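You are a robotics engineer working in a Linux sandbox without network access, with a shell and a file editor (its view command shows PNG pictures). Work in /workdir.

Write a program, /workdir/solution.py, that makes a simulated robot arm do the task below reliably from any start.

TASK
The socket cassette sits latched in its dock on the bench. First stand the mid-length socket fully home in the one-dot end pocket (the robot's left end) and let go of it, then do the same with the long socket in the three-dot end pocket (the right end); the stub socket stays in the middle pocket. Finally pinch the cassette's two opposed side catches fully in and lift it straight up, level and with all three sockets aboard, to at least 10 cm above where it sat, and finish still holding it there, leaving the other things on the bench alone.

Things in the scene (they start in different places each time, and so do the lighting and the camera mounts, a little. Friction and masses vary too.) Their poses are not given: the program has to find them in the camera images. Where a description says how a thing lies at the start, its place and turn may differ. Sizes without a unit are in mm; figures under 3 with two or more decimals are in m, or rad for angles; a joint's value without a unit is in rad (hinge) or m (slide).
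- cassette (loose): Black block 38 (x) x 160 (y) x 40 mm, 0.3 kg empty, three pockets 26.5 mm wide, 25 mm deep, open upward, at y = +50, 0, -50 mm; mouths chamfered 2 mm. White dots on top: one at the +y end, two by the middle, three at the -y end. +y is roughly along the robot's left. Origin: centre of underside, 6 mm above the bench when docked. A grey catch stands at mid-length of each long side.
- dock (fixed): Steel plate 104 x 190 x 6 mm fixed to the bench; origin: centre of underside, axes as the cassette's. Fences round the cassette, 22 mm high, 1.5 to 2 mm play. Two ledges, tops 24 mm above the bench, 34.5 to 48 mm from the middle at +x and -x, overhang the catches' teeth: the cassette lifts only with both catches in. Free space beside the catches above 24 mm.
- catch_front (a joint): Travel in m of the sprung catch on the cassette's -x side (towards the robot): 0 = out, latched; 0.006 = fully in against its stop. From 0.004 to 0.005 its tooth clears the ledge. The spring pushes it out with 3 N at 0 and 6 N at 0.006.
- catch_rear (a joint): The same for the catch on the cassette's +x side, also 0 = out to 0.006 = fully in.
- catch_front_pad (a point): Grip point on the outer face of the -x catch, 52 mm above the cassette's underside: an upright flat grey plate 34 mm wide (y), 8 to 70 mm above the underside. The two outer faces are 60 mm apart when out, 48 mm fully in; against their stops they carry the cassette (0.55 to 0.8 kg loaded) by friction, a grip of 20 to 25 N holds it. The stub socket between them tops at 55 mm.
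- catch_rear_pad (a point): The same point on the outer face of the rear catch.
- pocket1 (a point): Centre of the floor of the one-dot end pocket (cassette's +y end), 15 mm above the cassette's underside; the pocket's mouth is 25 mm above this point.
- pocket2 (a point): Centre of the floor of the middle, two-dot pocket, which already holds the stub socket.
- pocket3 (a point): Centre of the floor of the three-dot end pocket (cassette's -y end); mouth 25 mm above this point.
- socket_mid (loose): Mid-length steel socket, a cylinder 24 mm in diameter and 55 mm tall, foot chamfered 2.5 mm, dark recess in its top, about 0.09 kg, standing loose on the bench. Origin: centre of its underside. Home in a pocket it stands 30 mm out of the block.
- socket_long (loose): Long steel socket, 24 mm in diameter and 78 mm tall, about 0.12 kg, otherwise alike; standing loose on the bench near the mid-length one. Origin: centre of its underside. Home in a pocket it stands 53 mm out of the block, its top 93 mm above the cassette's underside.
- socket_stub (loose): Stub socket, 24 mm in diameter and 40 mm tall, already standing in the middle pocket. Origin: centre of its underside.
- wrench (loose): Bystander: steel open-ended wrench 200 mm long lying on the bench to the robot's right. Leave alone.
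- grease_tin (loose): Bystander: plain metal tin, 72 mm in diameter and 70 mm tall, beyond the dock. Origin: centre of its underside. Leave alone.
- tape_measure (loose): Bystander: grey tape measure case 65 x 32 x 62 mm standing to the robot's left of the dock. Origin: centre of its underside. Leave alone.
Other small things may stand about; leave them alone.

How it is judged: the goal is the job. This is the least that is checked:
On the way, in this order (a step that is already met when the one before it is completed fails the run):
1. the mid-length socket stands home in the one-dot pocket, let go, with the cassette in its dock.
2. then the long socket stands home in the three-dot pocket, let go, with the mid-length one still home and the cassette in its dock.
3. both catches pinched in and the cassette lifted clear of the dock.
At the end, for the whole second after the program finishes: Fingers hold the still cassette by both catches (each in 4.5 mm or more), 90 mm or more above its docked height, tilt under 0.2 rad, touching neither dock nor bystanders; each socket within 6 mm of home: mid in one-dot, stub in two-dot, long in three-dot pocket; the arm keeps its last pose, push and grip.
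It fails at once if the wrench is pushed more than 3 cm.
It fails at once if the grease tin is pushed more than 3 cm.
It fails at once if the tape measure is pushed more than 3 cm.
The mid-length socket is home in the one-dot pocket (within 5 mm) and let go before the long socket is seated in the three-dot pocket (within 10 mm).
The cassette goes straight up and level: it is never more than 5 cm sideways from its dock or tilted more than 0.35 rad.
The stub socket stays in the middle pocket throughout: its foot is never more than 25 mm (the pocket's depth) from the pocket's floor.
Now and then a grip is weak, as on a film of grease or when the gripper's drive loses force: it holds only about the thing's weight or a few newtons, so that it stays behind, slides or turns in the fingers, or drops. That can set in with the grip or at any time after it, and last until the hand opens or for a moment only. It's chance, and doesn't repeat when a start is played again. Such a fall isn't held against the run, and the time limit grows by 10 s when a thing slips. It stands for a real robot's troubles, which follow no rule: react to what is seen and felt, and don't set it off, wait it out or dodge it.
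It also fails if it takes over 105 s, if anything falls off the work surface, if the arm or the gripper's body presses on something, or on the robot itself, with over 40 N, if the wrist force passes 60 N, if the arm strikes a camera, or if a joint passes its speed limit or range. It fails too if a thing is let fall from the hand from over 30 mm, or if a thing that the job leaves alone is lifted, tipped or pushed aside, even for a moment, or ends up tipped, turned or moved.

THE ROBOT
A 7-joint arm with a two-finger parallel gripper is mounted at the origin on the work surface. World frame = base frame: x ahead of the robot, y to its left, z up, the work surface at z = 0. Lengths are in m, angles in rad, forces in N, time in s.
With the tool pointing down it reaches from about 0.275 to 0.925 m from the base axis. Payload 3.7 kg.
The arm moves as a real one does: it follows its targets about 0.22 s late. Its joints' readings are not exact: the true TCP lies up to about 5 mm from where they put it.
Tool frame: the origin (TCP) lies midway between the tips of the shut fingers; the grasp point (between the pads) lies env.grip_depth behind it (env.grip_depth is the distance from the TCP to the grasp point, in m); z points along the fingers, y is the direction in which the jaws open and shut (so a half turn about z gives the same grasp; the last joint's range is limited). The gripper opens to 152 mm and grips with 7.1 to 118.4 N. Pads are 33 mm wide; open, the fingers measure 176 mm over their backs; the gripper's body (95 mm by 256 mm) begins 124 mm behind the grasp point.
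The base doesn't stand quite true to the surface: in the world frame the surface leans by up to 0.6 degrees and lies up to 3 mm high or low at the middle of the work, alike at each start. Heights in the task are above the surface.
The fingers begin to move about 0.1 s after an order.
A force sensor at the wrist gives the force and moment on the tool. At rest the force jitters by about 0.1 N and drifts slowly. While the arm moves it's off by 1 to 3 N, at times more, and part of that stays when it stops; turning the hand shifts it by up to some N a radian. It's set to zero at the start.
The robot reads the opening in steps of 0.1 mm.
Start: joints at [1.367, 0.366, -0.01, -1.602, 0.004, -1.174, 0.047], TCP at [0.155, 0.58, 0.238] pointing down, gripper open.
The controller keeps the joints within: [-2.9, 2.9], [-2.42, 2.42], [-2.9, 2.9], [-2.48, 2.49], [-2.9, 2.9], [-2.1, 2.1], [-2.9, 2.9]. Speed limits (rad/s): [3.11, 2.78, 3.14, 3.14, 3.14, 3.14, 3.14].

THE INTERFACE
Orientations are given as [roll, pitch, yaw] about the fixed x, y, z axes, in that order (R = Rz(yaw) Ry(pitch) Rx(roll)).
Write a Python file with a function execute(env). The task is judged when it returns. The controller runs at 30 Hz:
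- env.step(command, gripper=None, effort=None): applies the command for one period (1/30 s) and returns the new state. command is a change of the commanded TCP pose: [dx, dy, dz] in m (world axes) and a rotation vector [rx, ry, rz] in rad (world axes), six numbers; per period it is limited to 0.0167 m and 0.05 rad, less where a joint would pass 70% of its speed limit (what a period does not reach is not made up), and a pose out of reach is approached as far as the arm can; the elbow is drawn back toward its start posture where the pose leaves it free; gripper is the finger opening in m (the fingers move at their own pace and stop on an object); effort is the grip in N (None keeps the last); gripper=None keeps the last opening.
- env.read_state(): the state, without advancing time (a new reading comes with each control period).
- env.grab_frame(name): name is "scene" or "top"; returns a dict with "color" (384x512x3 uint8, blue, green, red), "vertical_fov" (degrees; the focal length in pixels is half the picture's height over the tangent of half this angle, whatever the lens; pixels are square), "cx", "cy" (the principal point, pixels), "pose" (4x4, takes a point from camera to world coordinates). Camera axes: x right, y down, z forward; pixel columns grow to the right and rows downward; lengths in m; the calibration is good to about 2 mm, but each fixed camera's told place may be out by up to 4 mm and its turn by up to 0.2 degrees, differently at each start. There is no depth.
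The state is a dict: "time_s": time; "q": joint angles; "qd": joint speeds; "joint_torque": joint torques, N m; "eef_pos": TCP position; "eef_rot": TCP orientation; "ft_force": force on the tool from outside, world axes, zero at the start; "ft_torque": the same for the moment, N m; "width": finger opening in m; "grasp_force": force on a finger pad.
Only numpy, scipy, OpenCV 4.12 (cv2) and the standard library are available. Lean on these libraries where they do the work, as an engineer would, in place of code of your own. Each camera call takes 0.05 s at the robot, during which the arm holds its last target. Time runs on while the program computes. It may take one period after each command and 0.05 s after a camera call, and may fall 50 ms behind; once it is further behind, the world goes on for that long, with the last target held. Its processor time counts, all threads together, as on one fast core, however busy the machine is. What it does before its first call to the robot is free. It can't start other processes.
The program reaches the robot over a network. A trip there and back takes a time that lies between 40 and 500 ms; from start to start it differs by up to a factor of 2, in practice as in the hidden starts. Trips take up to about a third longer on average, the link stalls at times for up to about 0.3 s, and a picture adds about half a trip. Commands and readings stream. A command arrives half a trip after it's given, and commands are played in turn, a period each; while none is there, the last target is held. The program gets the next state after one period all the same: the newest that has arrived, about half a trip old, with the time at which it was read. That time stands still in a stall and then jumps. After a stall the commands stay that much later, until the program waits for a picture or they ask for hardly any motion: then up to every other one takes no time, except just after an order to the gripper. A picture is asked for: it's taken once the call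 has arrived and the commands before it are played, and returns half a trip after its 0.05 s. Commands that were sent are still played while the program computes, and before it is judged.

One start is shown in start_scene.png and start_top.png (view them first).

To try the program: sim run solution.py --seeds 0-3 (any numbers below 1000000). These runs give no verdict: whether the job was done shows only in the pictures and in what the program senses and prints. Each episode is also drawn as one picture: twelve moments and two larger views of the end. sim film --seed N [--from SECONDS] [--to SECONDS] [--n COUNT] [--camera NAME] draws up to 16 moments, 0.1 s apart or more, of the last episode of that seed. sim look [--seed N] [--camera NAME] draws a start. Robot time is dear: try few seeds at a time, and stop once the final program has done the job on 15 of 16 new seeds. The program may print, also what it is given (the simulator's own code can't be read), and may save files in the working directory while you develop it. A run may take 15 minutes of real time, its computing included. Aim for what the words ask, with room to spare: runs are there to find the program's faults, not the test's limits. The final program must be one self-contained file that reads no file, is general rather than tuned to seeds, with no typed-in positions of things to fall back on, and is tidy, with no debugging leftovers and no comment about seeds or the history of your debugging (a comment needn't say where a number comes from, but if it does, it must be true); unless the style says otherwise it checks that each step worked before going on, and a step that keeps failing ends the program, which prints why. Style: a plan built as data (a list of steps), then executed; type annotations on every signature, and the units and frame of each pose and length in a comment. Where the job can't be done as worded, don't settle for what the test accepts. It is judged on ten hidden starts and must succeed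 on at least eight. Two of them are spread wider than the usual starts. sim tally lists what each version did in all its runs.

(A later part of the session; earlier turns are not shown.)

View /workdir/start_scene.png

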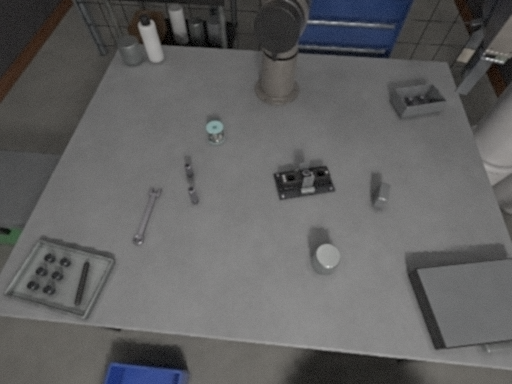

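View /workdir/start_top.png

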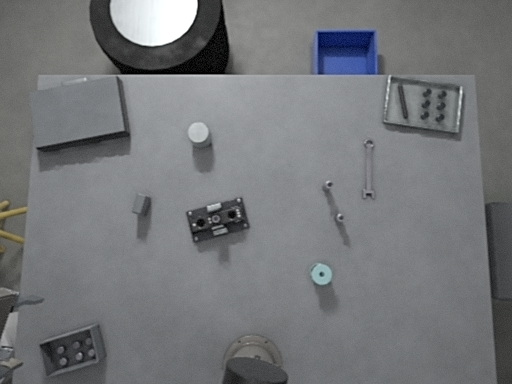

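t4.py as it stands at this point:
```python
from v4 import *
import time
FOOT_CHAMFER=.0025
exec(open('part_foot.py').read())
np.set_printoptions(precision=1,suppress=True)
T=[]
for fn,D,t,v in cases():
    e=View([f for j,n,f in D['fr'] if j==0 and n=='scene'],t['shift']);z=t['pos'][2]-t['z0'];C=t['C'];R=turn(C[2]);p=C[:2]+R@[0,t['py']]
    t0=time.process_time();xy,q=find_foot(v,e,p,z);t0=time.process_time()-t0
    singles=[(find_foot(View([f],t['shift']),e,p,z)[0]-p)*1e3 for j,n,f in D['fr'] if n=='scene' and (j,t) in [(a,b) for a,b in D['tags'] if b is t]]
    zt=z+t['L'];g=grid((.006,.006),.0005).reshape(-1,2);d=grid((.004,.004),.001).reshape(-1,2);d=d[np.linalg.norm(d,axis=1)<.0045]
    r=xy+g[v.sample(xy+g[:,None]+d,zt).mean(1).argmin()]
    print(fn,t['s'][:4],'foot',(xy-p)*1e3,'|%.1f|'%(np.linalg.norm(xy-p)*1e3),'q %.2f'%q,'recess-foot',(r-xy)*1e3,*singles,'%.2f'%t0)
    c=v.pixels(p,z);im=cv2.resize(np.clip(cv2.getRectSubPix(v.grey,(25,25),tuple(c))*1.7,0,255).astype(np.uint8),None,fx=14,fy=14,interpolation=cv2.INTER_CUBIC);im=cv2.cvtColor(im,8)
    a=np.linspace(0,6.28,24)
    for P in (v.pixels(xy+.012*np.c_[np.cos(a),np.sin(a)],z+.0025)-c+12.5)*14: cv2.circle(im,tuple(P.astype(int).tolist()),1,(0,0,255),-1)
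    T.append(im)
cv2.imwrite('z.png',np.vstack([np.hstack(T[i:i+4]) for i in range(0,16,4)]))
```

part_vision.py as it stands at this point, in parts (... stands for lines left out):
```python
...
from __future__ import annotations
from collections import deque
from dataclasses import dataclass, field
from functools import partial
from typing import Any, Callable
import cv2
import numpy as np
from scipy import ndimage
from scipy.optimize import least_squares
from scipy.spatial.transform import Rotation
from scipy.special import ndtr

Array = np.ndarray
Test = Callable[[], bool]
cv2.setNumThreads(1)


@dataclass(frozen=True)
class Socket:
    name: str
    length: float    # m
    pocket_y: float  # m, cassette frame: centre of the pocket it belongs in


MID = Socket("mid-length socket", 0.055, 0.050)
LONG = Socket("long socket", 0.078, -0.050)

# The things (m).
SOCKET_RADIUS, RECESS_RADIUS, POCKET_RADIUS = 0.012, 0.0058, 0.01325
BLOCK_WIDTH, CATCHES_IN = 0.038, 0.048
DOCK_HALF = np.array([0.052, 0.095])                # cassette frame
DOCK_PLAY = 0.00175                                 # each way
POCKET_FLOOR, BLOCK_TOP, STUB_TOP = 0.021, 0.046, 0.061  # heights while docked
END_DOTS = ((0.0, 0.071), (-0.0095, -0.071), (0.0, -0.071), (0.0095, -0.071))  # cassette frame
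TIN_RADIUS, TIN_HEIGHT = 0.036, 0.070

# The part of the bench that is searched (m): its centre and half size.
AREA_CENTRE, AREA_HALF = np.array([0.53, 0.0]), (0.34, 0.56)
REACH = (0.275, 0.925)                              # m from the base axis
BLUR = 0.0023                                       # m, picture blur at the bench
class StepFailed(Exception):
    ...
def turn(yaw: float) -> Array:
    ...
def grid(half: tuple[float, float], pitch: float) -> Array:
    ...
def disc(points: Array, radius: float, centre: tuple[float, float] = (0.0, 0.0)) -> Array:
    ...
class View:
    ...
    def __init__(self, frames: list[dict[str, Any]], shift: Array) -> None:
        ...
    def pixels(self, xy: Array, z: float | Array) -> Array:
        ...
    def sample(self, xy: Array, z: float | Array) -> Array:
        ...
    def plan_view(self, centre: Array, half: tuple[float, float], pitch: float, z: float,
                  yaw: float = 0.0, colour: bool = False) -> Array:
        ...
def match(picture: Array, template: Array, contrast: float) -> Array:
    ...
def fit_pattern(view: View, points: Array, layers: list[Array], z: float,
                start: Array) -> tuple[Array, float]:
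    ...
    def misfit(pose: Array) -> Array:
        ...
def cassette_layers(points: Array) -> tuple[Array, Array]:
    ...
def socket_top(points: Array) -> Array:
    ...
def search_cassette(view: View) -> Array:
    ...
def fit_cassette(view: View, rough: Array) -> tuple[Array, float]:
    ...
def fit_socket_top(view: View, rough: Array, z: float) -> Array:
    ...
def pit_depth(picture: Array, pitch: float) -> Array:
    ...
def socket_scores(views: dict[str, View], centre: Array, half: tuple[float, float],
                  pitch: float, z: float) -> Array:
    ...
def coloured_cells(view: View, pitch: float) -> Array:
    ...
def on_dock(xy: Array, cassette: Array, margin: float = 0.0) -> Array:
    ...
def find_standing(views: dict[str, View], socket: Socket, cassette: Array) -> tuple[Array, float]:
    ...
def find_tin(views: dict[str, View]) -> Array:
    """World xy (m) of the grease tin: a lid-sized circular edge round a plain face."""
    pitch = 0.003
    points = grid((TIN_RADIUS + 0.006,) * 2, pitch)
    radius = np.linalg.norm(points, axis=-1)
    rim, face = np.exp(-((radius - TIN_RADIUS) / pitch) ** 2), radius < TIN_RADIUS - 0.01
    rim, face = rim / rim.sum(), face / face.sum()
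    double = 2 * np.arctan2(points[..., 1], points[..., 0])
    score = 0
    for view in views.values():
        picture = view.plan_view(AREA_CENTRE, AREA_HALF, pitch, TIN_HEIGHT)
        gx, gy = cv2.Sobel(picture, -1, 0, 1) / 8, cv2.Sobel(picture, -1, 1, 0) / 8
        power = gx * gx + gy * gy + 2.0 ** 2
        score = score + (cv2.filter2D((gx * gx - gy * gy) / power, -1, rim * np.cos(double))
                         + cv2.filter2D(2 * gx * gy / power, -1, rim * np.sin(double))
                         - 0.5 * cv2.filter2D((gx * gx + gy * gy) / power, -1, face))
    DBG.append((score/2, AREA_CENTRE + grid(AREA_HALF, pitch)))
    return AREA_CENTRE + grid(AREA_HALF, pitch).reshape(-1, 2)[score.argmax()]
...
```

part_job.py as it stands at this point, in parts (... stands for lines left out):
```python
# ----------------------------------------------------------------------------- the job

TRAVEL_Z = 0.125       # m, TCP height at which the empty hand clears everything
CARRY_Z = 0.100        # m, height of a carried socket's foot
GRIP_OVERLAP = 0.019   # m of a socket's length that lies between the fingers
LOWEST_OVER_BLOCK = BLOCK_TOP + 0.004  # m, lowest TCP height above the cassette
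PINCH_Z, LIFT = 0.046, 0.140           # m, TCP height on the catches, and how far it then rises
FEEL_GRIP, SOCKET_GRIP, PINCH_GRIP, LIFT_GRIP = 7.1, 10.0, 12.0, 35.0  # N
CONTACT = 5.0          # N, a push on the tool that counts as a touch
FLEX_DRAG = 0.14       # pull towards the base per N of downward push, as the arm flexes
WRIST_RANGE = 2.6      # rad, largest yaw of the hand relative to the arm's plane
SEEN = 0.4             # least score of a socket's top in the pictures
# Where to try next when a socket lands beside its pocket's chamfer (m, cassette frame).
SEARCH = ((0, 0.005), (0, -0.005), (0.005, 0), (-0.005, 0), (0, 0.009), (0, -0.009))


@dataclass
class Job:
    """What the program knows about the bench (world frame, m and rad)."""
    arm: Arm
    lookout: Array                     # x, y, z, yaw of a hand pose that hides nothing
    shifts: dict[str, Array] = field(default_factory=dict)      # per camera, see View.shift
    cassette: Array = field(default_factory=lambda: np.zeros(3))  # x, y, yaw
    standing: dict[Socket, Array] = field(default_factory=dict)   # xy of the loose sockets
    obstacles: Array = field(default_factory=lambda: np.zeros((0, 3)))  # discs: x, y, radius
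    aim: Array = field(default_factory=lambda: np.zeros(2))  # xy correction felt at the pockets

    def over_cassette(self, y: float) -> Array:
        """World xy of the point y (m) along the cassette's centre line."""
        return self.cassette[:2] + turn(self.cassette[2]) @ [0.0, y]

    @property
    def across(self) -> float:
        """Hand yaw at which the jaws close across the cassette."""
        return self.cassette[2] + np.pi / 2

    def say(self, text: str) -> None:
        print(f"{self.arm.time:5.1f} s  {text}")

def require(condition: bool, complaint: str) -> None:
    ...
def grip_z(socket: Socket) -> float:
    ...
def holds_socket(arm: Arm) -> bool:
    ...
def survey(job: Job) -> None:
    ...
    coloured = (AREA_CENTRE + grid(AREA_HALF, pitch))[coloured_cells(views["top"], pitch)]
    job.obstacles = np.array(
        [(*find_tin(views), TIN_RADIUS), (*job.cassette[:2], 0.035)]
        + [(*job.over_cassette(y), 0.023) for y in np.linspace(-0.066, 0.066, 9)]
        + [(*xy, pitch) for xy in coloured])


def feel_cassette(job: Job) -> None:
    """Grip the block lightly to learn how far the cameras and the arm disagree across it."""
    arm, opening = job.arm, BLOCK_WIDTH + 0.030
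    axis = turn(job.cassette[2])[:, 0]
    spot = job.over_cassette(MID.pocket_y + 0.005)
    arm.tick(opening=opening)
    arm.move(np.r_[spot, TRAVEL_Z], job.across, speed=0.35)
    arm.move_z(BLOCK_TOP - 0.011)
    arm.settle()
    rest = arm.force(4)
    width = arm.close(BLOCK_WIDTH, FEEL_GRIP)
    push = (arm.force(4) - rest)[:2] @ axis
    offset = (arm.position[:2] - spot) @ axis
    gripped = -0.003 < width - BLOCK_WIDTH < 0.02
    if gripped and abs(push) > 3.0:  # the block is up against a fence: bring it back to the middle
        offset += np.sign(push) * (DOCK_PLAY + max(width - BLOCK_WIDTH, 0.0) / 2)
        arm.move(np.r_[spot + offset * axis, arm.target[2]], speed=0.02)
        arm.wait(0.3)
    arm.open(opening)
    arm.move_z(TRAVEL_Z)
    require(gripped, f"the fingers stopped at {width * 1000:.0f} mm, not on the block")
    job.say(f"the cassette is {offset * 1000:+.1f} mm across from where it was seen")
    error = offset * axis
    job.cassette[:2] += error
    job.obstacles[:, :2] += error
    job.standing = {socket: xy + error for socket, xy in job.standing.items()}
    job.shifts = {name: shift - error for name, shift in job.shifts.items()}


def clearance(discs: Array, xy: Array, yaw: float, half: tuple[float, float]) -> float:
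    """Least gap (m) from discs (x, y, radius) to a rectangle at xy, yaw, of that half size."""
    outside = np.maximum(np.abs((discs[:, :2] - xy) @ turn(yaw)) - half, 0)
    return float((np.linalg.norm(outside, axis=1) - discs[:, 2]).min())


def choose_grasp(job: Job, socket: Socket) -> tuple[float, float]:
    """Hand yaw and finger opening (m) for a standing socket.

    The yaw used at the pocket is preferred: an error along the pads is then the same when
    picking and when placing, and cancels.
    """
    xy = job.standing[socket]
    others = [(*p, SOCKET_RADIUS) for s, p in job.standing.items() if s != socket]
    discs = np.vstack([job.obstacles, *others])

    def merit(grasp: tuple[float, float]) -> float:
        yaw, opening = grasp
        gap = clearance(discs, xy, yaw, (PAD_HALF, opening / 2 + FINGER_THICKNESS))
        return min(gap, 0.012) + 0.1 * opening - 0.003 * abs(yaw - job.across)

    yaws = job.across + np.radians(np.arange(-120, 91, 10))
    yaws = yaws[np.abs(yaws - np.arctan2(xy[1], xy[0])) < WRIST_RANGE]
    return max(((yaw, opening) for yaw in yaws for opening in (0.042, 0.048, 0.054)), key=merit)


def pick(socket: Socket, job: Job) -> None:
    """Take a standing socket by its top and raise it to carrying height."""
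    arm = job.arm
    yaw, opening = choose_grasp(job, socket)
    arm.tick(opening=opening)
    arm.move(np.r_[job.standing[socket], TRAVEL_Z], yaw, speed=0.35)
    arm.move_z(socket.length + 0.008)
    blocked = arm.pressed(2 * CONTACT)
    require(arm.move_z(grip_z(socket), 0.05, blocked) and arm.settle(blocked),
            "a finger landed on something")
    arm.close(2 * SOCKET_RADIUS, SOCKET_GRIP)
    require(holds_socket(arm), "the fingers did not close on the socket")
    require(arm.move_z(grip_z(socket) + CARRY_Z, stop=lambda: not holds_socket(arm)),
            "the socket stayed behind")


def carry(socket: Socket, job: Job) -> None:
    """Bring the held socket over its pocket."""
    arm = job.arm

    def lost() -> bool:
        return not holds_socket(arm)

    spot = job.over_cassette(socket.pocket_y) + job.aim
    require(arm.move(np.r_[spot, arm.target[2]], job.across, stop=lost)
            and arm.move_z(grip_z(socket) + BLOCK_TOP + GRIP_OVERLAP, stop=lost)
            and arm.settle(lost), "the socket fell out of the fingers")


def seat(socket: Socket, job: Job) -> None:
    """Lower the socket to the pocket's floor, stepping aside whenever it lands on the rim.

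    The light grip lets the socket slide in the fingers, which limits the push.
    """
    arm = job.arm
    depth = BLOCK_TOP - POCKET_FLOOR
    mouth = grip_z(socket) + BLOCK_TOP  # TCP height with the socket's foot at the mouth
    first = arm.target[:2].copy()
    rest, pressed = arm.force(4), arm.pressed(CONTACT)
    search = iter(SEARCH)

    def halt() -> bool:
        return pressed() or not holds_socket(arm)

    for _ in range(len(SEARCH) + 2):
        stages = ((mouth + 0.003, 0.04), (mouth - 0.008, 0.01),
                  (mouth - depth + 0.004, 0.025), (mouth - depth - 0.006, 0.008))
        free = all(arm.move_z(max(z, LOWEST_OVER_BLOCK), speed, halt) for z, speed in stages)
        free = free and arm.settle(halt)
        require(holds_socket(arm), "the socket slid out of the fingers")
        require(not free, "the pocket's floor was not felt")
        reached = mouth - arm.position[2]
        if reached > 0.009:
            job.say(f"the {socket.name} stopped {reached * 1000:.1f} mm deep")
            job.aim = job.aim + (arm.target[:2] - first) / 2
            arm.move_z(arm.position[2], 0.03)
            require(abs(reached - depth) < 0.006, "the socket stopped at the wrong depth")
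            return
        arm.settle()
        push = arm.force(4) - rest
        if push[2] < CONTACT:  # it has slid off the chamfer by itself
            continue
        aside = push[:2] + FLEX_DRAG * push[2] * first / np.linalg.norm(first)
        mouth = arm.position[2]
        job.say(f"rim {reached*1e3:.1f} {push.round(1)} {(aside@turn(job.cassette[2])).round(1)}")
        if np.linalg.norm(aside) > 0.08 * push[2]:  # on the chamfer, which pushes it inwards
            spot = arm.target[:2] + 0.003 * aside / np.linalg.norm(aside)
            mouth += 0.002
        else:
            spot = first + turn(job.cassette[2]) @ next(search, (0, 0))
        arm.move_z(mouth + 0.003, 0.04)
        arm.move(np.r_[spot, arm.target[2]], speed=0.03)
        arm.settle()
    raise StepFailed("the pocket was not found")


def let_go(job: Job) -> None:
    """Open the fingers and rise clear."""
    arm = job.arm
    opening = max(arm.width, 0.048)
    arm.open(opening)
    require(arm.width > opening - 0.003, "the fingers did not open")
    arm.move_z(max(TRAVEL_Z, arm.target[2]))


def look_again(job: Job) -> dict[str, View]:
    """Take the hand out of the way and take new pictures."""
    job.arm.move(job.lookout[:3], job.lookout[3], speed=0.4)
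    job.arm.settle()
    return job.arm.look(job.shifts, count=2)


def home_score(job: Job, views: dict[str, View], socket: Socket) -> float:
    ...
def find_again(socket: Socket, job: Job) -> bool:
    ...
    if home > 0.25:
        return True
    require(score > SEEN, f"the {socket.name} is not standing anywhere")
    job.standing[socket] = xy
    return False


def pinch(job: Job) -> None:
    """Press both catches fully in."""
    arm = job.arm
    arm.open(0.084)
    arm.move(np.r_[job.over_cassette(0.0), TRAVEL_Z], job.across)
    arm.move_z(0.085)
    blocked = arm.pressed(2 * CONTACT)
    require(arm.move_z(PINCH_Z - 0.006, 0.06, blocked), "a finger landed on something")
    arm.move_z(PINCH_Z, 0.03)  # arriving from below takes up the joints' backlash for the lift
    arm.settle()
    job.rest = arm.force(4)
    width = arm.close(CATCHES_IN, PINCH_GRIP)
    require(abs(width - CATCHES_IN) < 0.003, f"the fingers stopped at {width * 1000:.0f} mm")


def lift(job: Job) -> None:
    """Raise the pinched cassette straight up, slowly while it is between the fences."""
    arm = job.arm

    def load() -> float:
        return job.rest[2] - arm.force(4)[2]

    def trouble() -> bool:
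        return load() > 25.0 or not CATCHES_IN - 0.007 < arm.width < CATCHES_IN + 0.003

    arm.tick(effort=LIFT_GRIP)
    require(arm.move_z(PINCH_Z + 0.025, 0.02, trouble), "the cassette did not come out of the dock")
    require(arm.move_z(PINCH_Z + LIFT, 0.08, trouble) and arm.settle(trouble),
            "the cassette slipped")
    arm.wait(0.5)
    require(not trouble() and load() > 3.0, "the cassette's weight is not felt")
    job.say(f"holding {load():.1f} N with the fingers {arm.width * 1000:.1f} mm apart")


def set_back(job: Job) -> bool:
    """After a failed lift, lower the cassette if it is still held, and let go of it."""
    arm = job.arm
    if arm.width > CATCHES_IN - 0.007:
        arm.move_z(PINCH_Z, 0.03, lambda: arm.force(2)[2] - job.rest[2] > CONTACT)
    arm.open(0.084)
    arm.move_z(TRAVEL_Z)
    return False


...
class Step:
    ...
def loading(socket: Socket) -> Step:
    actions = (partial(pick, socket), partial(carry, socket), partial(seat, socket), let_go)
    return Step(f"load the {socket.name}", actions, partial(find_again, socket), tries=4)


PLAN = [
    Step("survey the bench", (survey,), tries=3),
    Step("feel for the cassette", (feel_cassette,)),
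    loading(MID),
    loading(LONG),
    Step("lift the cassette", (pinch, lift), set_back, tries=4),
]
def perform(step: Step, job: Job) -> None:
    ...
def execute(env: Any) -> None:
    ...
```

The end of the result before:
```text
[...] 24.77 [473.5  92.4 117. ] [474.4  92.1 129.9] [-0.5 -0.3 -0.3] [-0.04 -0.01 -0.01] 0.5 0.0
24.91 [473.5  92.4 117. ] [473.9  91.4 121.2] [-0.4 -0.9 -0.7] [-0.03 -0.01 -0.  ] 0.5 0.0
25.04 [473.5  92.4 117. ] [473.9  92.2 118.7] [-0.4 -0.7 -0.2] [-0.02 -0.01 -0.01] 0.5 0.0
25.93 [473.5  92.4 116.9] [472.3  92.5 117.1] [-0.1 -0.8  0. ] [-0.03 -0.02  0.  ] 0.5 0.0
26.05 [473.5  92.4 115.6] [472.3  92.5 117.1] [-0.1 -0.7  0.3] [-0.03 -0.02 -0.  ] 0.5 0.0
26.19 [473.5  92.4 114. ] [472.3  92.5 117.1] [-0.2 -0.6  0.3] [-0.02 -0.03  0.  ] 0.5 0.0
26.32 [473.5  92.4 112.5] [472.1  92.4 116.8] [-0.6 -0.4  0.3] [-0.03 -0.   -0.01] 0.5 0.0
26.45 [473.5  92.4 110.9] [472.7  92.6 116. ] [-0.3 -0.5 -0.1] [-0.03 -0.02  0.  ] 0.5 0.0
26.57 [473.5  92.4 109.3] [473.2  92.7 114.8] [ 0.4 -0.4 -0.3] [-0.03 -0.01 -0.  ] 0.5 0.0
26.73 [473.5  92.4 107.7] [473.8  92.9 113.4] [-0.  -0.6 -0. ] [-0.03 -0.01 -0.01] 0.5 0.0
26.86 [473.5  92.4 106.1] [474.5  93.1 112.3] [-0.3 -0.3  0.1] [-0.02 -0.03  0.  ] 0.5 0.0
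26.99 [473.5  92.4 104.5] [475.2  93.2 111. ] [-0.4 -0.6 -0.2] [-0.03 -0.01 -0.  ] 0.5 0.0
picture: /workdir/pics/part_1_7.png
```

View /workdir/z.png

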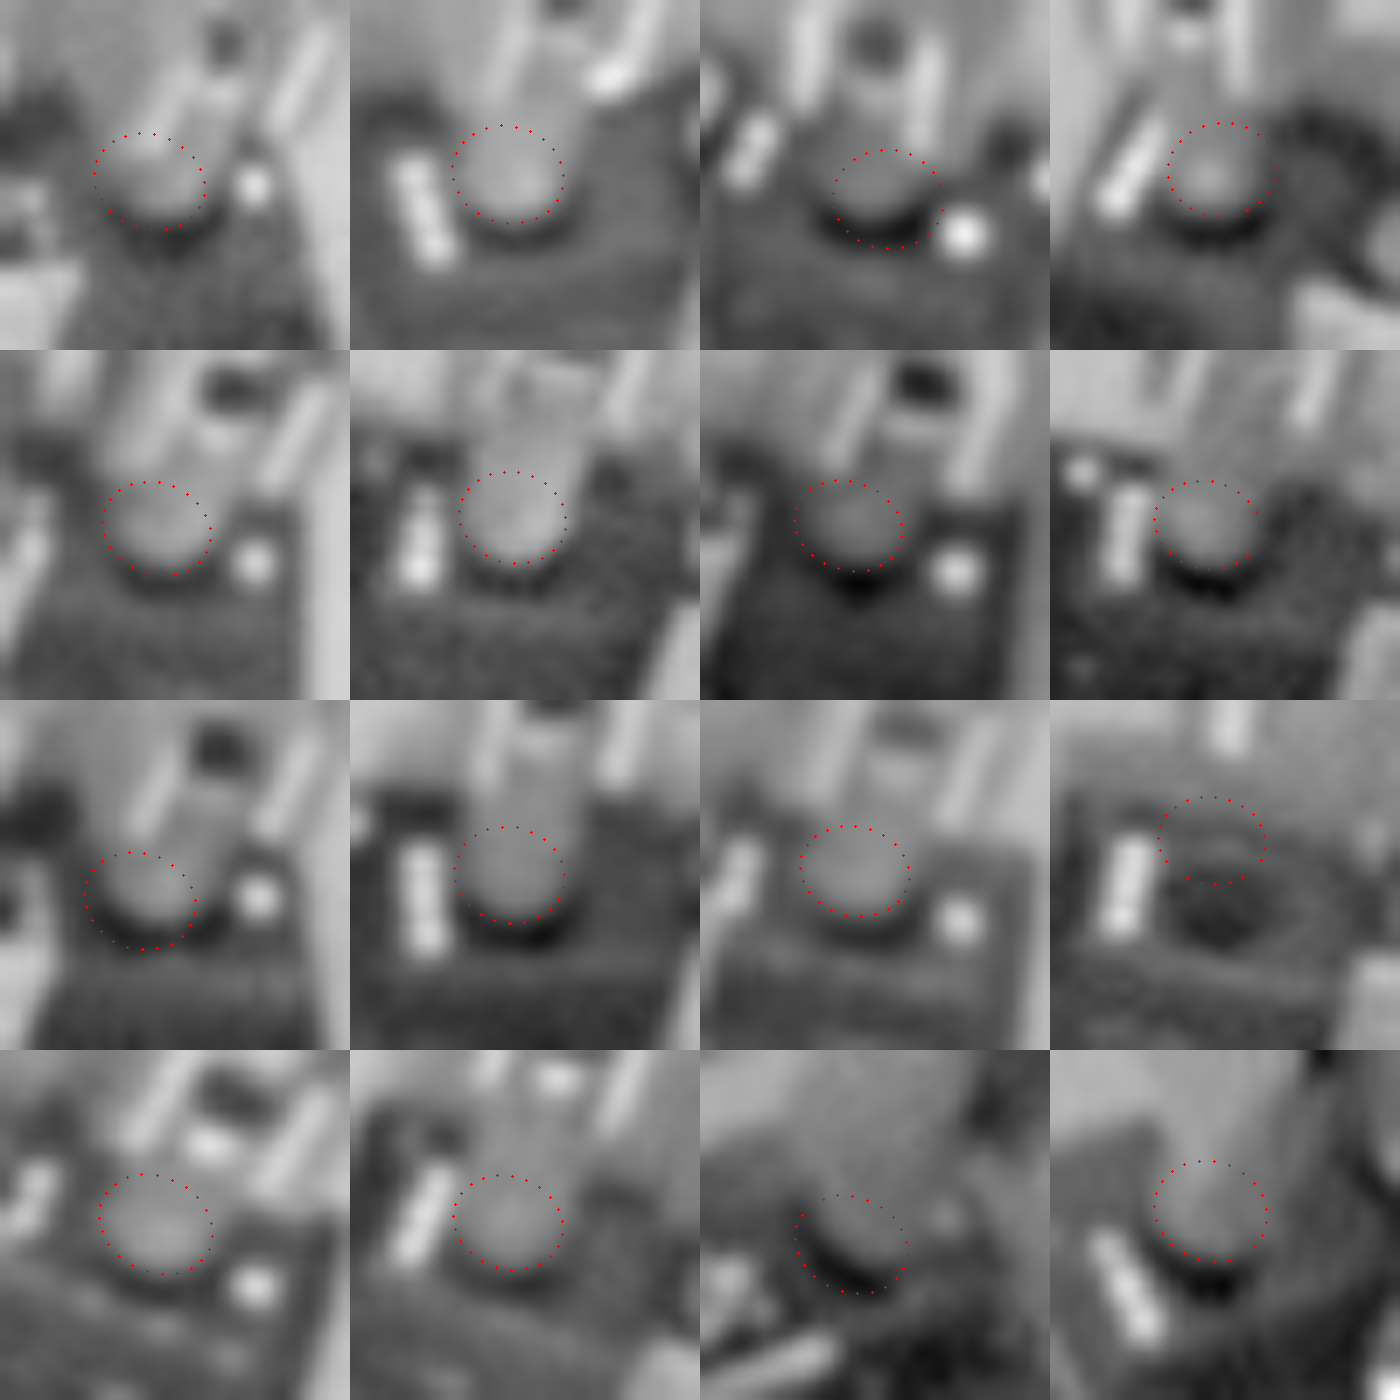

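```bash
cd /workdir; cat > part_foot.py <<'E'


def find_foot(view: View, empty: View, near: Array, z: float) -> tuple[Array, float]:
    """World xy (m) of the foot of a held socket at height z (m), and its contrast.

    In a level plane the socket's outline is a light, round-ended bar that points away from
    the camera; `empty` shows the dark cassette that lies behind it.
    """
    z += FOOT_CHAMFER
    away = near + view.shift - view.eye[:2]
    axes = turn(np.arctan2(away[1], away[0]))

    def from_axis(points: Array) -> Array:
        return np.hypot(np.minimum(points[..., 0], 0), points[..., 1])

    angles = np.radians(np.arange(80, 281, 10))
    normals = np.c_[np.cos(angles), np.sin(angles)] @ axes.T
    trials = near + grid((0.013, 0.013), 0.001).reshape(-1, 1, 2)
    inner, outer = (view.sample(trials + (SOCKET_RADIUS + d) * normals, z) for d in (-0.003, 0.003))
    contrast = np.clip(np.log((inner + 10) / (outer + 10)), -0.1, 0.4).mean(axis=1)
    xy = trials[contrast.argmax(), 0]
    ROUGH.append(xy)

    window = grid((0.02, 0.02), 0.001).reshape(-1, 2)
    window = window[(np.abs(from_axis(window) - SOCKET_RADIUS) < 0.006) & (window[:, 0] < 0.004)]
    seen, behind = (v.sample(xy + window @ axes.T, z).astype(float) for v in (view, empty))

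    def misfit(shift_mm: Array) -> Array:
        body = ndtr((SOCKET_RADIUS - from_axis(window - (shift_mm - 1) / 1000)) / BLUR)
        layers = np.c_[body, body * window[:, 1], (1 - body) * behind]
        return seen - layers @ np.linalg.lstsq(layers, seen, rcond=None)[0]

    fit = least_squares(misfit, np.ones(2), bounds=(-2, 4), loss="soft_l1", f_scale=4.0, xtol=1e-3)
    return xy + axes @ (fit.x - 1) / 1000, float(contrast.max())
ROUGH=[]
E
sed -i "s/xy,q=find_foot(v,e,p,z);/xy,q=find_foot(v,e,p,z);ro=(ROUGH[-1]-xy)*1e3;/; s/'recess-foot',/'rough',ro,'recess-foot',/" t4.py; OPENBLAS_NUM_THREADS=1 python3 t4.py
```

View /workdir/z.png

View /workdir/pics/part_1_7.png

```text
logs/06708392.pkl mid- foot [ 0.2 -3.8] |3.8| q 0.31 rough [-1.2 -1.2] recess-foot [-1.5  2.5] [ 0.1 -3.7] [ 0.2 -3.9] 0.03
logs/06708392.pkl long foot [ 1.6 -3.5] |3.9| q 0.34 rough [-0.6  1.5] recess-foot [-2.5  2. ] [ 1.7 -3.6] [ 1.5 -3.4] 0.02
logs/09417732.pkl mid- foot [ 0.8 -1.1] |1.3| q 0.33 rough [1.2 0.1] recess-foot [-2.5 -1. ] [ 0.5 -1.3] [ 0.8 -1.1] 0.02
logs/09417732.pkl long foot [ 1.1 -1.3] |1.7| q 0.30 rough [ 1.9 -0.7] recess-foot [-2.5 -2.5] [ 0.9 -1.5] [ 1.3 -1.1] 0.02
logs/18642922.pkl mid- foot [ 0.9 -3.8] |3.9| q 0.36 rough [ 0.1 -0.2] recess-foot [-2.5  3. ] [ 0.9 -3.4] [ 1.  -4.4] 0.02
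logs/18642922.pkl long foot [ 0.4 -3.4] |3.4| q 0.36 rough [0.6 2.4] recess-foot [-2.  1.] [ 0.4 -3.1] [ 0.4 -3.5] 0.02
logs/25218661.pkl mid- foot [ 0.4 -5.2] |5.2| q 0.38 rough [0.6 0.2] recess-foot [-2.  2.] [ 0.7 -5.6] [ 0.2 -5. ] 0.02
logs/25218661.pkl long foot [ 1.8 -3.4] |3.8| q 0.31 rough [-1.8  1.4] recess-foot [-3. -1.] [ 1.6 -2.7] [ 1.5 -3.8] 0.03
logs/67452566.pkl mid- foot [ 2.7 -4.2] |5.0| q 0.38 rough [ 1.3 -0.8] recess-foot [-2.   2.5] [ 3.  -4.5] [ 2.4 -4. ] 0.02
logs/67452566.pkl long foot [ 1.1 -3. ] |3.2| q 0.33 rough [-1.1  2. ] recess-foot [-1.5  1. ] [ 1.2 -3. ] [ 1.  -2.9] 0.02
logs/70573803.pkl mid- foot [ 0.7 -4.7] |4.8| q 0.36 rough [-0.7 -0.3] recess-foot [-2.   1.5] [ 1.2 -4.6] [ 0.3 -4.7] 0.02
logs/70573803.pkl long foot [-10.3  -9.4] |14.0| q 0.15 rough [ 2.3 -3.6] recess-foot [-6.  6.] [-9.3 -9.4] [-10.3  -9.4] 0.02
logs/75633706.pkl mid- foot [ 2.  -4.6] |5.0| q 0.38 rough [-1.   0.6] recess-foot [-2.  2.] [ 2.3 -4.5] [ 1.8 -4.7] 0.02
logs/75633706.pkl long foot [ 0.8 -3.6] |3.6| q 0.25 rough [0.2 0.6] recess-foot [-2.  -0.5] [ 0.9 -3.7] [ 0.9 -3.1] 0.02
logs/99891281.pkl mid- foot [-0.5 -1.2] |1.3| q 0.32 rough [ 0.5 -0.8] recess-foot [4.5 6. ] [-0.7 -1. ] [-0.2 -1.4] 0.02
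logs/99891281.pkl long foot [-1.4 -3.1] |3.4| q 0.33 rough [ 0.4 -0.9] recess-foot [-0.5  6. ] [-1.2 -3. ] [-1.7 -3. ] 0.02
```

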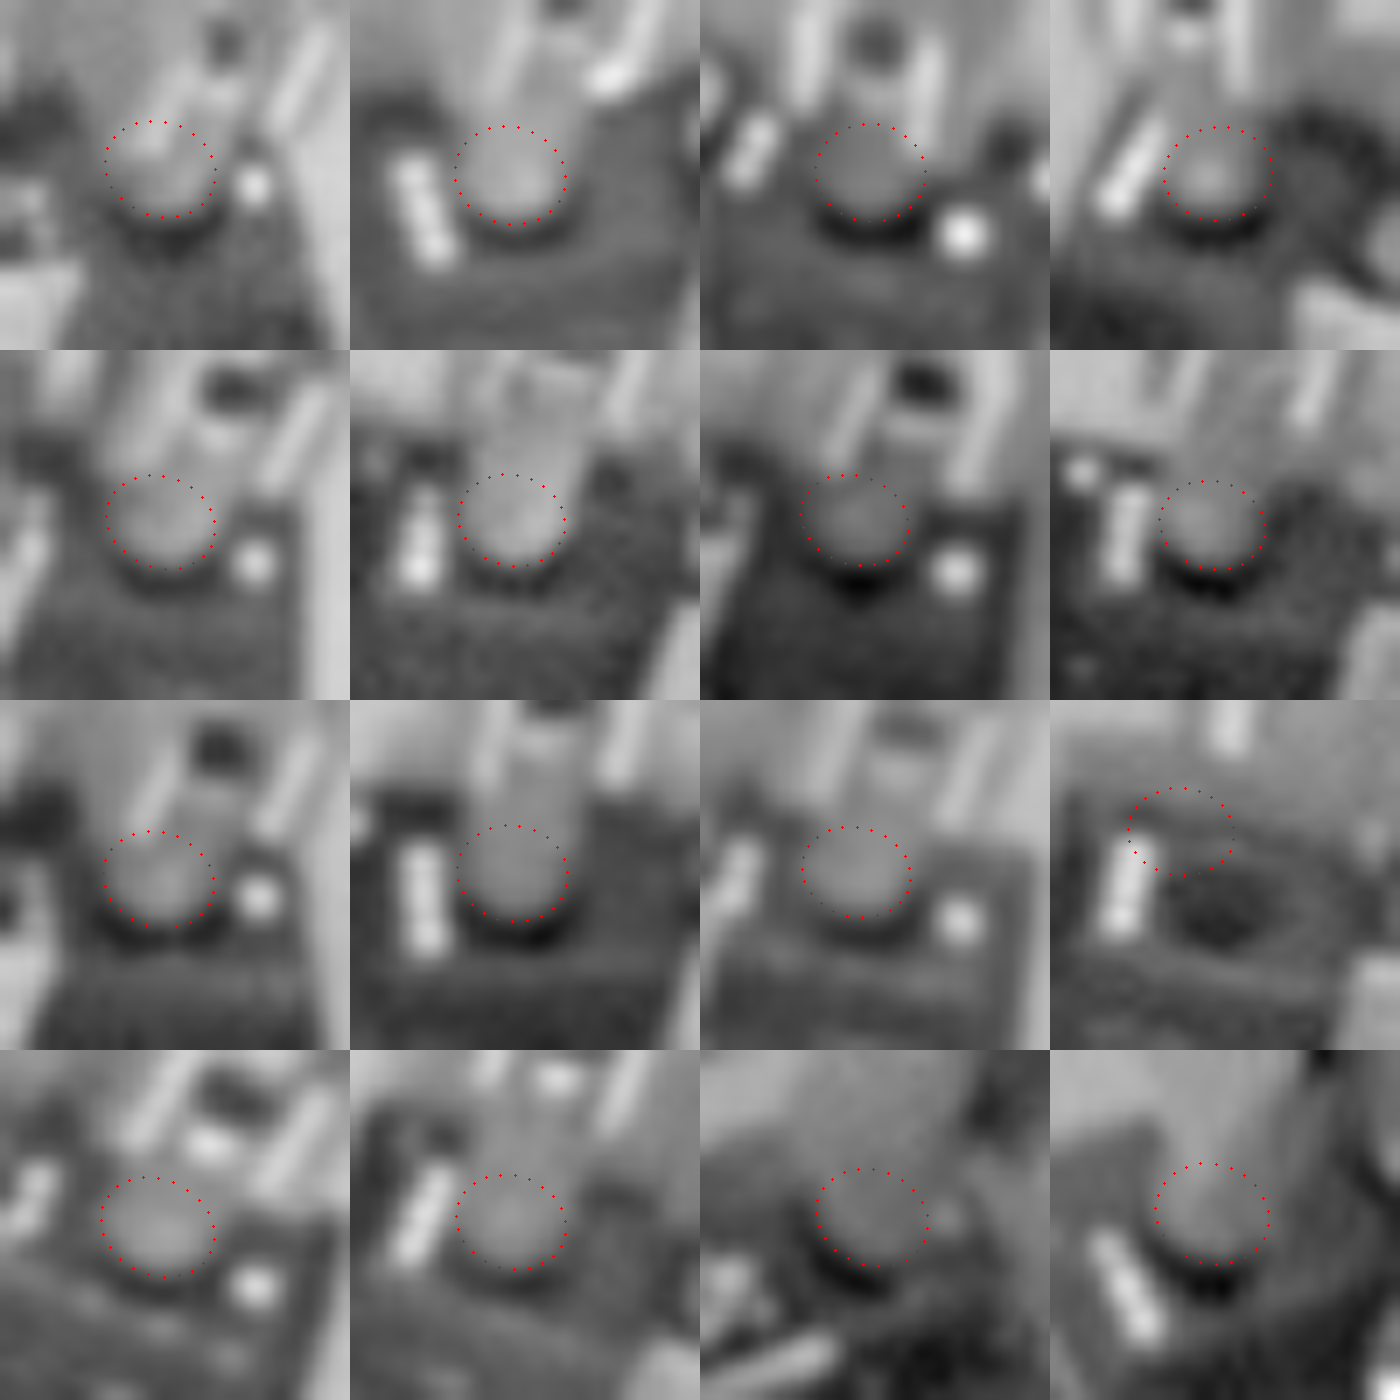

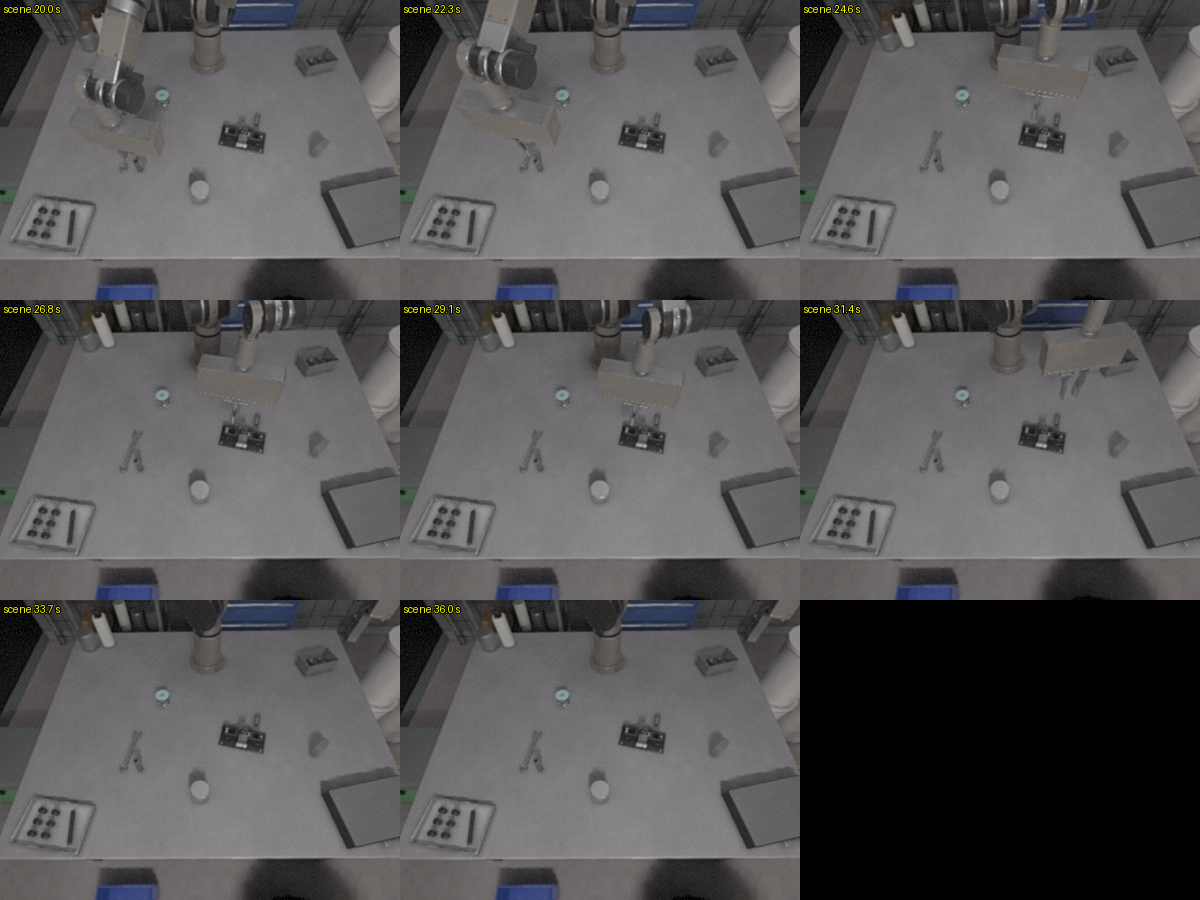

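```bash
cd /workdir; sed -i '/ROUGH/d' part_foot.py; python3 - <<'E'
s=open('part_vision.py').read()
s=s.replace("BLOCK_WIDTH, CATCHES_IN = 0.038, 0.048","FOOT_CHAMFER = 0.0025\nCATCHES_IN = 0.048                                  # over both catches")
s=s.replace("POCKET_FLOOR, BLOCK_TOP, STUB_TOP = 0.021, 0.046, 0.061  # heights while docked","POCKET_FLOOR, BLOCK_TOP = 0.021, 0.046              # heights while docked")
open('part_vision.py','w').write(s)
s=open('part_job.py').read()
def cut(s,a,b,new=''):
    i=s.index(a);j=s.index(b);return s[:i]+new+s[j:]
s=cut(s,'def feel_cassette','def clearance')
s=cut(s,'# Where to try next','\n\n@dataclass\nclass Job')
s=s.replace('    Step("feel for the cassette", (feel_cassette,)),\n','')
s=s.replace("FLEX_DRAG =","HOVER = 0.015          # m, from a socket's foot to the pocket's mouth while it is lined up\nFLEX_DRAG =")
s=cut(s,'    @property\n    def across','    def say')
s=s.replace("    aim: Array = field(default_factory=lambda: np.zeros(2))  # xy correction felt at the pockets\n","    aim: Array = field(default_factory=lambda: np.zeros(2))  # xy from a pocket to the TCP over it\n    before: dict[str, View] = field(default_factory=dict)\n")
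s=s.replace("    pitch = 0.003\n    coloured","    job.before = views\n    pitch = 0.003\n    coloured")
s=cut(s,'def choose_grasp','def pick','''def choose_grasp(job: Job, socket: Socket) -> tuple[float, float]:
    """Hand yaw and finger opening (m) with room round a standing socket and little turning."""
    xy = job.standing[socket]
    others = [(*p, SOCKET_RADIUS) for s, p in job.standing.items() if s != socket]
    discs = np.vstack([job.obstacles, *others])

    def merit(grasp: tuple[float, float]) -> float:
        yaw, opening = grasp
        gap = clearance(discs, xy, yaw, (PAD_HALF, opening / 2 + FINGER_THICKNESS))
        return min(gap, 0.015) + 0.3 * opening - 0.002 * abs(yaw - job.cassette[2])

    yaws = job.cassette[2] + np.radians(np.arange(-90, 91, 10))
    return max(((yaw, opening) for yaw in yaws for opening in (0.044, 0.050, 0.056)), key=merit)


''')
s=s.replace("    require(arm.move_z(grip_z(socket) + CARRY_Z, stop","    job.grip = arm.position[2]\n    require(arm.move_z(grip_z(socket) + CARRY_Z, stop")
s=cut(s,'def carry','def let_go','''def carry(socket: Socket, job: Job) -> None:
    """Bring the held socket over its pocket, turned so that the scene camera sees its foot."""
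    arm = job.arm
    pocket = job.over_cassette(socket.pocket_y)
    to_camera = job.before["scene"].eye[:2] - pocket
    aside = np.arctan2(to_camera[1], to_camera[0]) - job.cassette[2]
    yaw = job.cassette[2] + np.sign(aside) * np.clip(abs(aside) - 0.6, 0.0, 0.35)
    require(arm.move(np.r_[pocket + job.aim, arm.target[2]], yaw, stop=lambda: not holds_socket(arm)),
            "the socket fell out of the fingers")


def line_up(socket: Socket, job: Job) -> Array:
    """Hover, look at the socket's foot, and return the TCP xy (m) that puts it over the pocket."""
    arm = job.arm
    pocket = job.over_cassette(socket.pocket_y)
    for _ in range(3):
        arm.move_z(job.grip + BLOCK_TOP + HOVER, 0.1)
        arm.settle()
        view = arm.look({"scene": job.shifts["scene"]}, count=2)["scene"]
        require(holds_socket(arm), "the socket fell out of the fingers")
        foot, contrast = find_foot(view, job.before["scene"], pocket, arm.position[2] - job.grip)
        job.say(f"foot {((foot-pocket)*1e3).round(1)} {contrast:.2f}")
        if contrast < 0.12:
            job.say("the socket's foot cannot be made out")
            return arm.target[:2]
        spot = arm.position[:2] + pocket - foot
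        if np.linalg.norm(pocket - foot) < 0.006:
            break
        arm.move(np.r_[spot, arm.target[2] + 0.012], speed=0.05)
    return spot


def seat(socket: Socket, job: Job) -> None:
    """Lower the socket to the pocket's floor, lining it up afresh if it lands on the rim.

    The light grip lets the socket slide in the fingers, which limits the push.
    """
    arm = job.arm
    depth = BLOCK_TOP - POCKET_FLOOR
    nudge = np.zeros(2)
    for _ in range(4):
        spot = line_up(socket, job) + nudge
        mouth = job.grip + BLOCK_TOP  # TCP height with the socket's foot at the mouth
        rest, pressed = arm.force(), arm.pressed(CONTACT)

        def halt() -> bool:
            return pressed() or not holds_socket(arm)

        stages = ((mouth + 0.003, 0.02), (mouth - 0.008, 0.012),
                  (mouth - depth + 0.002, 0.025), (mouth - depth - 0.007, 0.008))
        free = True
        for z, speed in stages:
            free = free and arm.move(np.r_[spot, max(z, LOWEST_OVER_BLOCK)], speed=speed, stop=halt)
            job.say(f"   {(mouth-arm.position[2])*1e3:.1f} {((arm.position[:2]-spot)*1e3).round(1)} {(arm.force(4)-rest).round(1)}")
        free = free and arm.settle(halt)
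        require(holds_socket(arm), "the socket slid out of the fingers")
        require(not free, "the pocket's floor was not felt")
        reached = mouth - arm.position[2]
        if reached > 0.009:
            job.say(f"the {socket.name} stopped {reached * 1000:.1f} mm deep")
            job.aim = spot - job.over_cassette(socket.pocket_y)
            require(abs(reached - depth) < 0.006, "the socket stopped at the wrong depth")
            return
        arm.settle()
        push = arm.force(4) - rest
        job.say(f"the {socket.name} met the rim {reached*1e3:.1f} {push.round(1)}")
        if push[2] > CONTACT:
            job.grip = arm.position[2] - BLOCK_TOP + 0.002
    raise StepFailed("the socket keeps landing on the rim")


''')
s=s.replace("max(arm.width, 0.048)","max(arm.width, 0.036)")
s=cut(s,'def pinch','def lift','''def pinch(job: Job) -> None:
    """Press both catches fully in, with the cassette in the middle of its play."""
    arm = job.arm
    yaw = job.cassette[2]
    across, along = turn(yaw).T
    centre = job.over_cassette(0.0) + (job.aim @ along) * along
    radial = centre / np.linalg.norm(centre)
    arm.move(np.r_[centre, TRAVEL_Z], yaw + np.copysign(np.pi / 2, radial @ along))
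    arm.open(PINCH_OPENING)
    arm.move_z(0.085)
    blocked = arm.pressed(2 * CONTACT)
    require(arm.move_z(PINCH_Z - 0.008, 0.06, blocked), "a finger landed on something")
    arm.move_z(PINCH_Z, 0.03)  # arriving from below takes up the joints' backlash for the lift
    arm.settle()
    job.rest = arm.force(4)
    arm.close(CATCHES_IN, FEEL_GRIP)
    for _ in range(2):
        push = arm.force(4) - job.rest
        sideways = (push[:2] + FLEX_DRAG * push[2] * radial) @ across
        job.say(f"pinch {arm.width*1e3:.1f} {push.round(1)} {sideways:.1f} {((arm.position-arm.target)*1e3).round(1)}")
        if abs(sideways) < 3.0:
            break
        shift = ((arm.position - arm.target)[:2] @ across
                 + np.sign(sideways) * (DOCK_PLAY + max(arm.width - CATCHES_IN, 0.0) / 2))
        arm.move(arm.target + np.r_[shift * across, 0.0], speed=0.02)
        arm.settle()
    require(abs(arm.width - CATCHES_IN) < 0.005, f"the fingers stopped at {arm.width * 1000:.0f} mm")
    arm.tick(effort=PINCH_GRIP)
    arm.wait(LAG)
    require(arm.width < CATCHES_IN + 0.001, "the catches are not fully in")


''')
s=s.replace("arm.open(0.084)","arm.open(PINCH_OPENING)").replace("FEEL_GRIP, SOCKET","PINCH_OPENING = 0.088  # m\nFEEL_GRIP, SOCKET")
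s=s.replace("    arm.move(np.r_[centre, TRAVEL_Z], yaw + np.copysign(np.pi / 2, radial @ along))\n    arm.open(PINCH_OPENING)\n","    arm.wait(0.2)\n    arm.tick(opening=PINCH_OPENING)\n    arm.move(np.r_[centre, TRAVEL_Z], yaw + np.copysign(np.pi / 2, radial @ along))\n")
open('part_job.py','w').write(s)
E
cat > mk.sh <<'E'
cat part_vision.py part_foot.py part_arm.py part_job.py part_rec.py > dev.py
E
sh mk.sh; sim run dev.py --seeds 1,3,4,5,7,8 | grep -v "done: \(surv\|feel\)\|drawn\|printed"
```

```text
seed 1: ran (49.39 s, 0.34 s of it while the program computed)
  peaks (forces smoothed over 0.04 s; joint_speed as a share of its limit): {'wrist_N': 22.76, 'joint_speed': 0.3}
     13.6 s  foot [-0.3 -1.7] 0.33
     14.3 s     -13.6 [ 0.5 -0.1] [ 0.  -0.   0.3]
     15.4 s     2.0 [0.2 0.4] [ 0.   0.1 -0.6]
     16.1 s     11.4 [0.2 0.6] [-0.3  0.3 -0.2]
     17.3 s     27.8 [0.2 0.4] [-0.4  0.8 -0.2]
     17.4 s  the mid-length socket stopped 28.5 mm deep
     18.7 s  done: load the mid-length socket
     29.3 s  foot [-1.2 -2.6] 0.34
     30.0 s     -12.0 [ 0.2 -1.2] [0.4 0.1 0.3]
     31.0 s     2.3 [0.2 0.4] [ 0.  -0.1  0.1]
     31.8 s     12.3 [0.1 0.8] [-0.5  1.1  0.6]
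     33.0 s     27.8 [0.2 0.4] [-0.5  1.3  1. ]
     33.2 s  the long socket stopped 29.7 mm deep
     34.4 s  done: load the long socket
     40.7 s  pinch 49.6 [3.7 1.8 4.3] 4.7 [0.3 0.6 0.9]
     41.6 s  pinch 48.4 [ 2.4  2.1 11. ] 4.6 [-1.7 -0.3  0.7]
     47.1 s  holding 7.2 N with the fingers 45.3 mm apart
     47.1 s  done: lift the cassette
    log 99891281
seed 3: ran (51.67 s, 0.4 s of it while the program computed)
  peaks (forces smoothed over 0.04 s; joint_speed as a share of its limit): {'wrist_N': 20.98, 'joint_speed': 0.31}
     12.6 s  foot [ 2.2 -4.5] 0.34
     13.3 s     -10.2 [ 1.2 -2.2] [-0.2 -0.4  0.6]
     14.4 s     2.6 [0.1 1.1] [0.1 0.1 0.3]
     15.1 s     12.7 [0.3 0.4] [-0.2 -0.5  0.5]
     16.3 s     27.8 [0.4 0.5] [-0.1  0.3  2.3]
     16.9 s  load the mid-length socket: the pocket's floor was not felt
     22.3 s  home 0.62 standing 0.29 [ 0.56442335 -0.30240687]
     22.3 s  done: load the mid-length socket
     33.3 s  foot [-0.2 -3.1] 0.37
     34.1 s     -10.7 [ 0.1 -1.6] [0.1 0.  0.1]
     35.1 s     2.4 [0.2 0.4] [0.1 0.5 0.1]
     35.8 s     12.9 [0.1 0.4] [-0.5  0.2  0.7]
     37.0 s     27.4 [0.4 0.4] [-1.4  0.5  5.9]
     37.0 s  the long socket stopped 27.4 mm deep
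     38.1 s  done: load the long socket
     44.7 s  pinch 47.7 [ 0.2 -0.   8.5] 1.4 [1.8 0.7 2.1]
     49.5 s  holding 6.9 N with the fingers 45.2 mm apart
     49.5 s  done: lift the cassette
    log 67452566
seed 4: ran (47.05 s, 0.35 s of it while the program computed)
  peaks (forces smoothed over 0.04 s; joint_speed as a share of its limit): {'wrist_N': 25.32, 'joint_speed': 0.31}
     13.2 s  foot [ 1.7 -4.9] 0.33
     14.0 s     -10.0 [ 1. -3.] [-0.3 -0.   0.5]
     15.1 s     2.6 [0.2 0.6] [-0.2 -0.3  0.1]
     15.8 s     13.2 [-0.1  0.9] [-1.1 -0.5  0.6]
     17.0 s     27.3 [0.4 0.3] [-1.   0.3  0.7]
     17.1 s  the mid-length socket stopped 28.5 mm deep
     18.4 s  done: load the mid-length socket
     27.2 s  foot [-0.5  1.5] 0.33
     28.0 s     -10.9 [0.1 1. ] [0.3 0.1 0.4]
     29.0 s     2.6 [0.2 0.4] [0.2 0.3 0.2]
     29.8 s     13.1 [0.2 0.4] [ 0.2 -0.4  0.4]
     30.9 s     27.2 [0.5 0.4] [-0.3 -0.8  5. ]
     30.9 s  the long socket stopped 27.2 mm deep
     32.0 s  done: load the long socket
     39.0 s  pinch 49.2 [ 3.3 -2.2  5.4] 4.4 [ 1.2 -0.1  1.3]
     39.9 s  pinch 47.8 [-1.7 -0.8 11.2] -0.1 [-1.2  0.9  1.2]
     44.9 s  holding 6.7 N with the fingers 45.2 mm apart
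     44.9 s  done: lift the cassette
    log 75633706
seed 5: ran (46.83 s, 0.33 s of it while the program computed)
  peaks (forces smoothed over 0.04 s; joint_speed as a share of its limit): {'wrist_N': 19.83, 'joint_speed': 0.28}
     13.7 s  foot [ 0.6 -4.5] 0.38
     14.5 s     -11.1 [ 1.7 -1.7] [ 0.2 -0.2 -0. ]
     15.5 s     2.6 [0.2 0.4] [-0.  -0.  -0.2]
     16.3 s     12.2 [0.2 0.5] [-0.2 -0.   0.1]
     17.5 s     28.0 [0.2 0.5] [-0.5  0.4  0.3]
     17.6 s  the mid-length socket stopped 29.1 mm deep
     18.9 s  done: load the mid-length socket
     28.1 s  foot [ 0.3 -0.6] 0.38
     28.9 s     -11.7 [2.7 0.7] [-0.4 -0.3  0. ]
     29.9 s     2.8 [0.2 0.5] [-0.3 -0.3  0.1]
     30.6 s     13.3 [0.1 0.4] [-0.3 -0.   0.7]
     31.8 s     27.8 [0.4 0.5] [-0.9 -0.2  4.6]
     31.8 s  the long socket stopped 27.8 mm deep
     33.0 s  done: load the long socket
     39.7 s  pinch 47.6 [-0.3 -0.4  6.1] 0.5 [0.7 0.5 1.1]
     44.7 s  holding 6.1 N with the fingers 45.2 mm apart
     44.7 s  done: lift the cassette
    log 25218661
seed 7: ran (47.83 s, 0.23 s of it while the program computed)
  peaks (forces smoothed over 0.04 s; joint_speed as a share of its limit): {'wrist_N': 29.93, 'joint_speed': 0.38}
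     13.6 s  foot [ 0.2 -5.2] 0.31
     14.3 s     -10.7 [ 1.3 -2.2] [-0.1 -0.3  0.4]
     15.4 s     2.7 [0.3 0.5] [ 0.3 -0.2  0.4]
     16.1 s     12.7 [0.2 0.5] [-0.7  0.2  0.8]
     17.3 s     27.9 [0.2 0.5] [ 0.  -0.1  0.5]
     17.5 s  the mid-length socket stopped 29.3 mm deep
     18.8 s  done: load the mid-length socket
     28.5 s  foot [-2.5  1.5] 0.31
     29.2 s     -10.9 [-0.4  1.4] [0.  0.2 0.4]
     30.2 s     2.7 [0.4 0.5] [0.1 0.  0.2]
     31.0 s     13.3 [0.2 0.5] [-0.4 -0.2  0.2]
     32.2 s     28.1 [0.2 0.4] [-0.8  0.1  0.4]
     32.2 s  the long socket stopped 28.3 mm deep
     33.3 s  done: load the long socket
     39.8 s  pinch 47.7 [ 2.2 -0.8  6.3] 3.0 [1.9 0.6 1.8]
     40.7 s  pinch 49.0 [-3.1  1.8 12.7] -2.0 [-0.   1.   1.7]
     45.7 s  holding 6.4 N with the fingers 45.2 mm apart
     45.7 s  done: lift the cassette
    log 70573803
seed 8: ran (47.37 s, 0.22 s of it while the program computed)
  peaks (forces smoothed over 0.04 s; joint_speed as a share of its limit): {'wrist_N': 20.22, 'joint_speed': 0.27}
     13.9 s  foot [ 5. -6.] 0.34
     16.3 s  foot [-0.8 -0. ] 0.28
     17.0 s     -9.7 [-0.4  0.2] [0.1 0.1 0.3]
     18.1 s     2.3 [0.3 0.4] [ 0.6 -0.9  0.3]
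     18.8 s     12.5 [0.2 0.4] [ 0.6 -1.1  0.3]
     19.2 s     21.6 [0.2 0.4] [-0.4 -0.8  5.1]
     19.2 s  the mid-length socket stopped 21.6 mm deep
     20.4 s  done: load the mid-length socket
     29.3 s  foot [-3.6  3.6] 0.32
     30.1 s     -9.9 [-1.   2.8] [-0.1 -0.   0.5]
     31.1 s     3.4 [ 0.3 -0.1] [-0.1  0.2  0.7]
     31.9 s     14.3 [0.3 0.3] [0.  0.1 0.4]
     32.9 s     27.3 [0.4 0.5] [-0.2 -0.   3.5]
     32.9 s  the long socket stopped 27.3 mm deep
     34.0 s  done: load the long socket
     40.5 s  pinch 48.0 [-0.6  0.1  8.6] 0.7 [1.5 0.7 2.5]
     45.4 s  holding 6.0 N with the fingers 45.2 mm apart
     45.4 s  done: lift the cassette
    log 06708392
6 run
```

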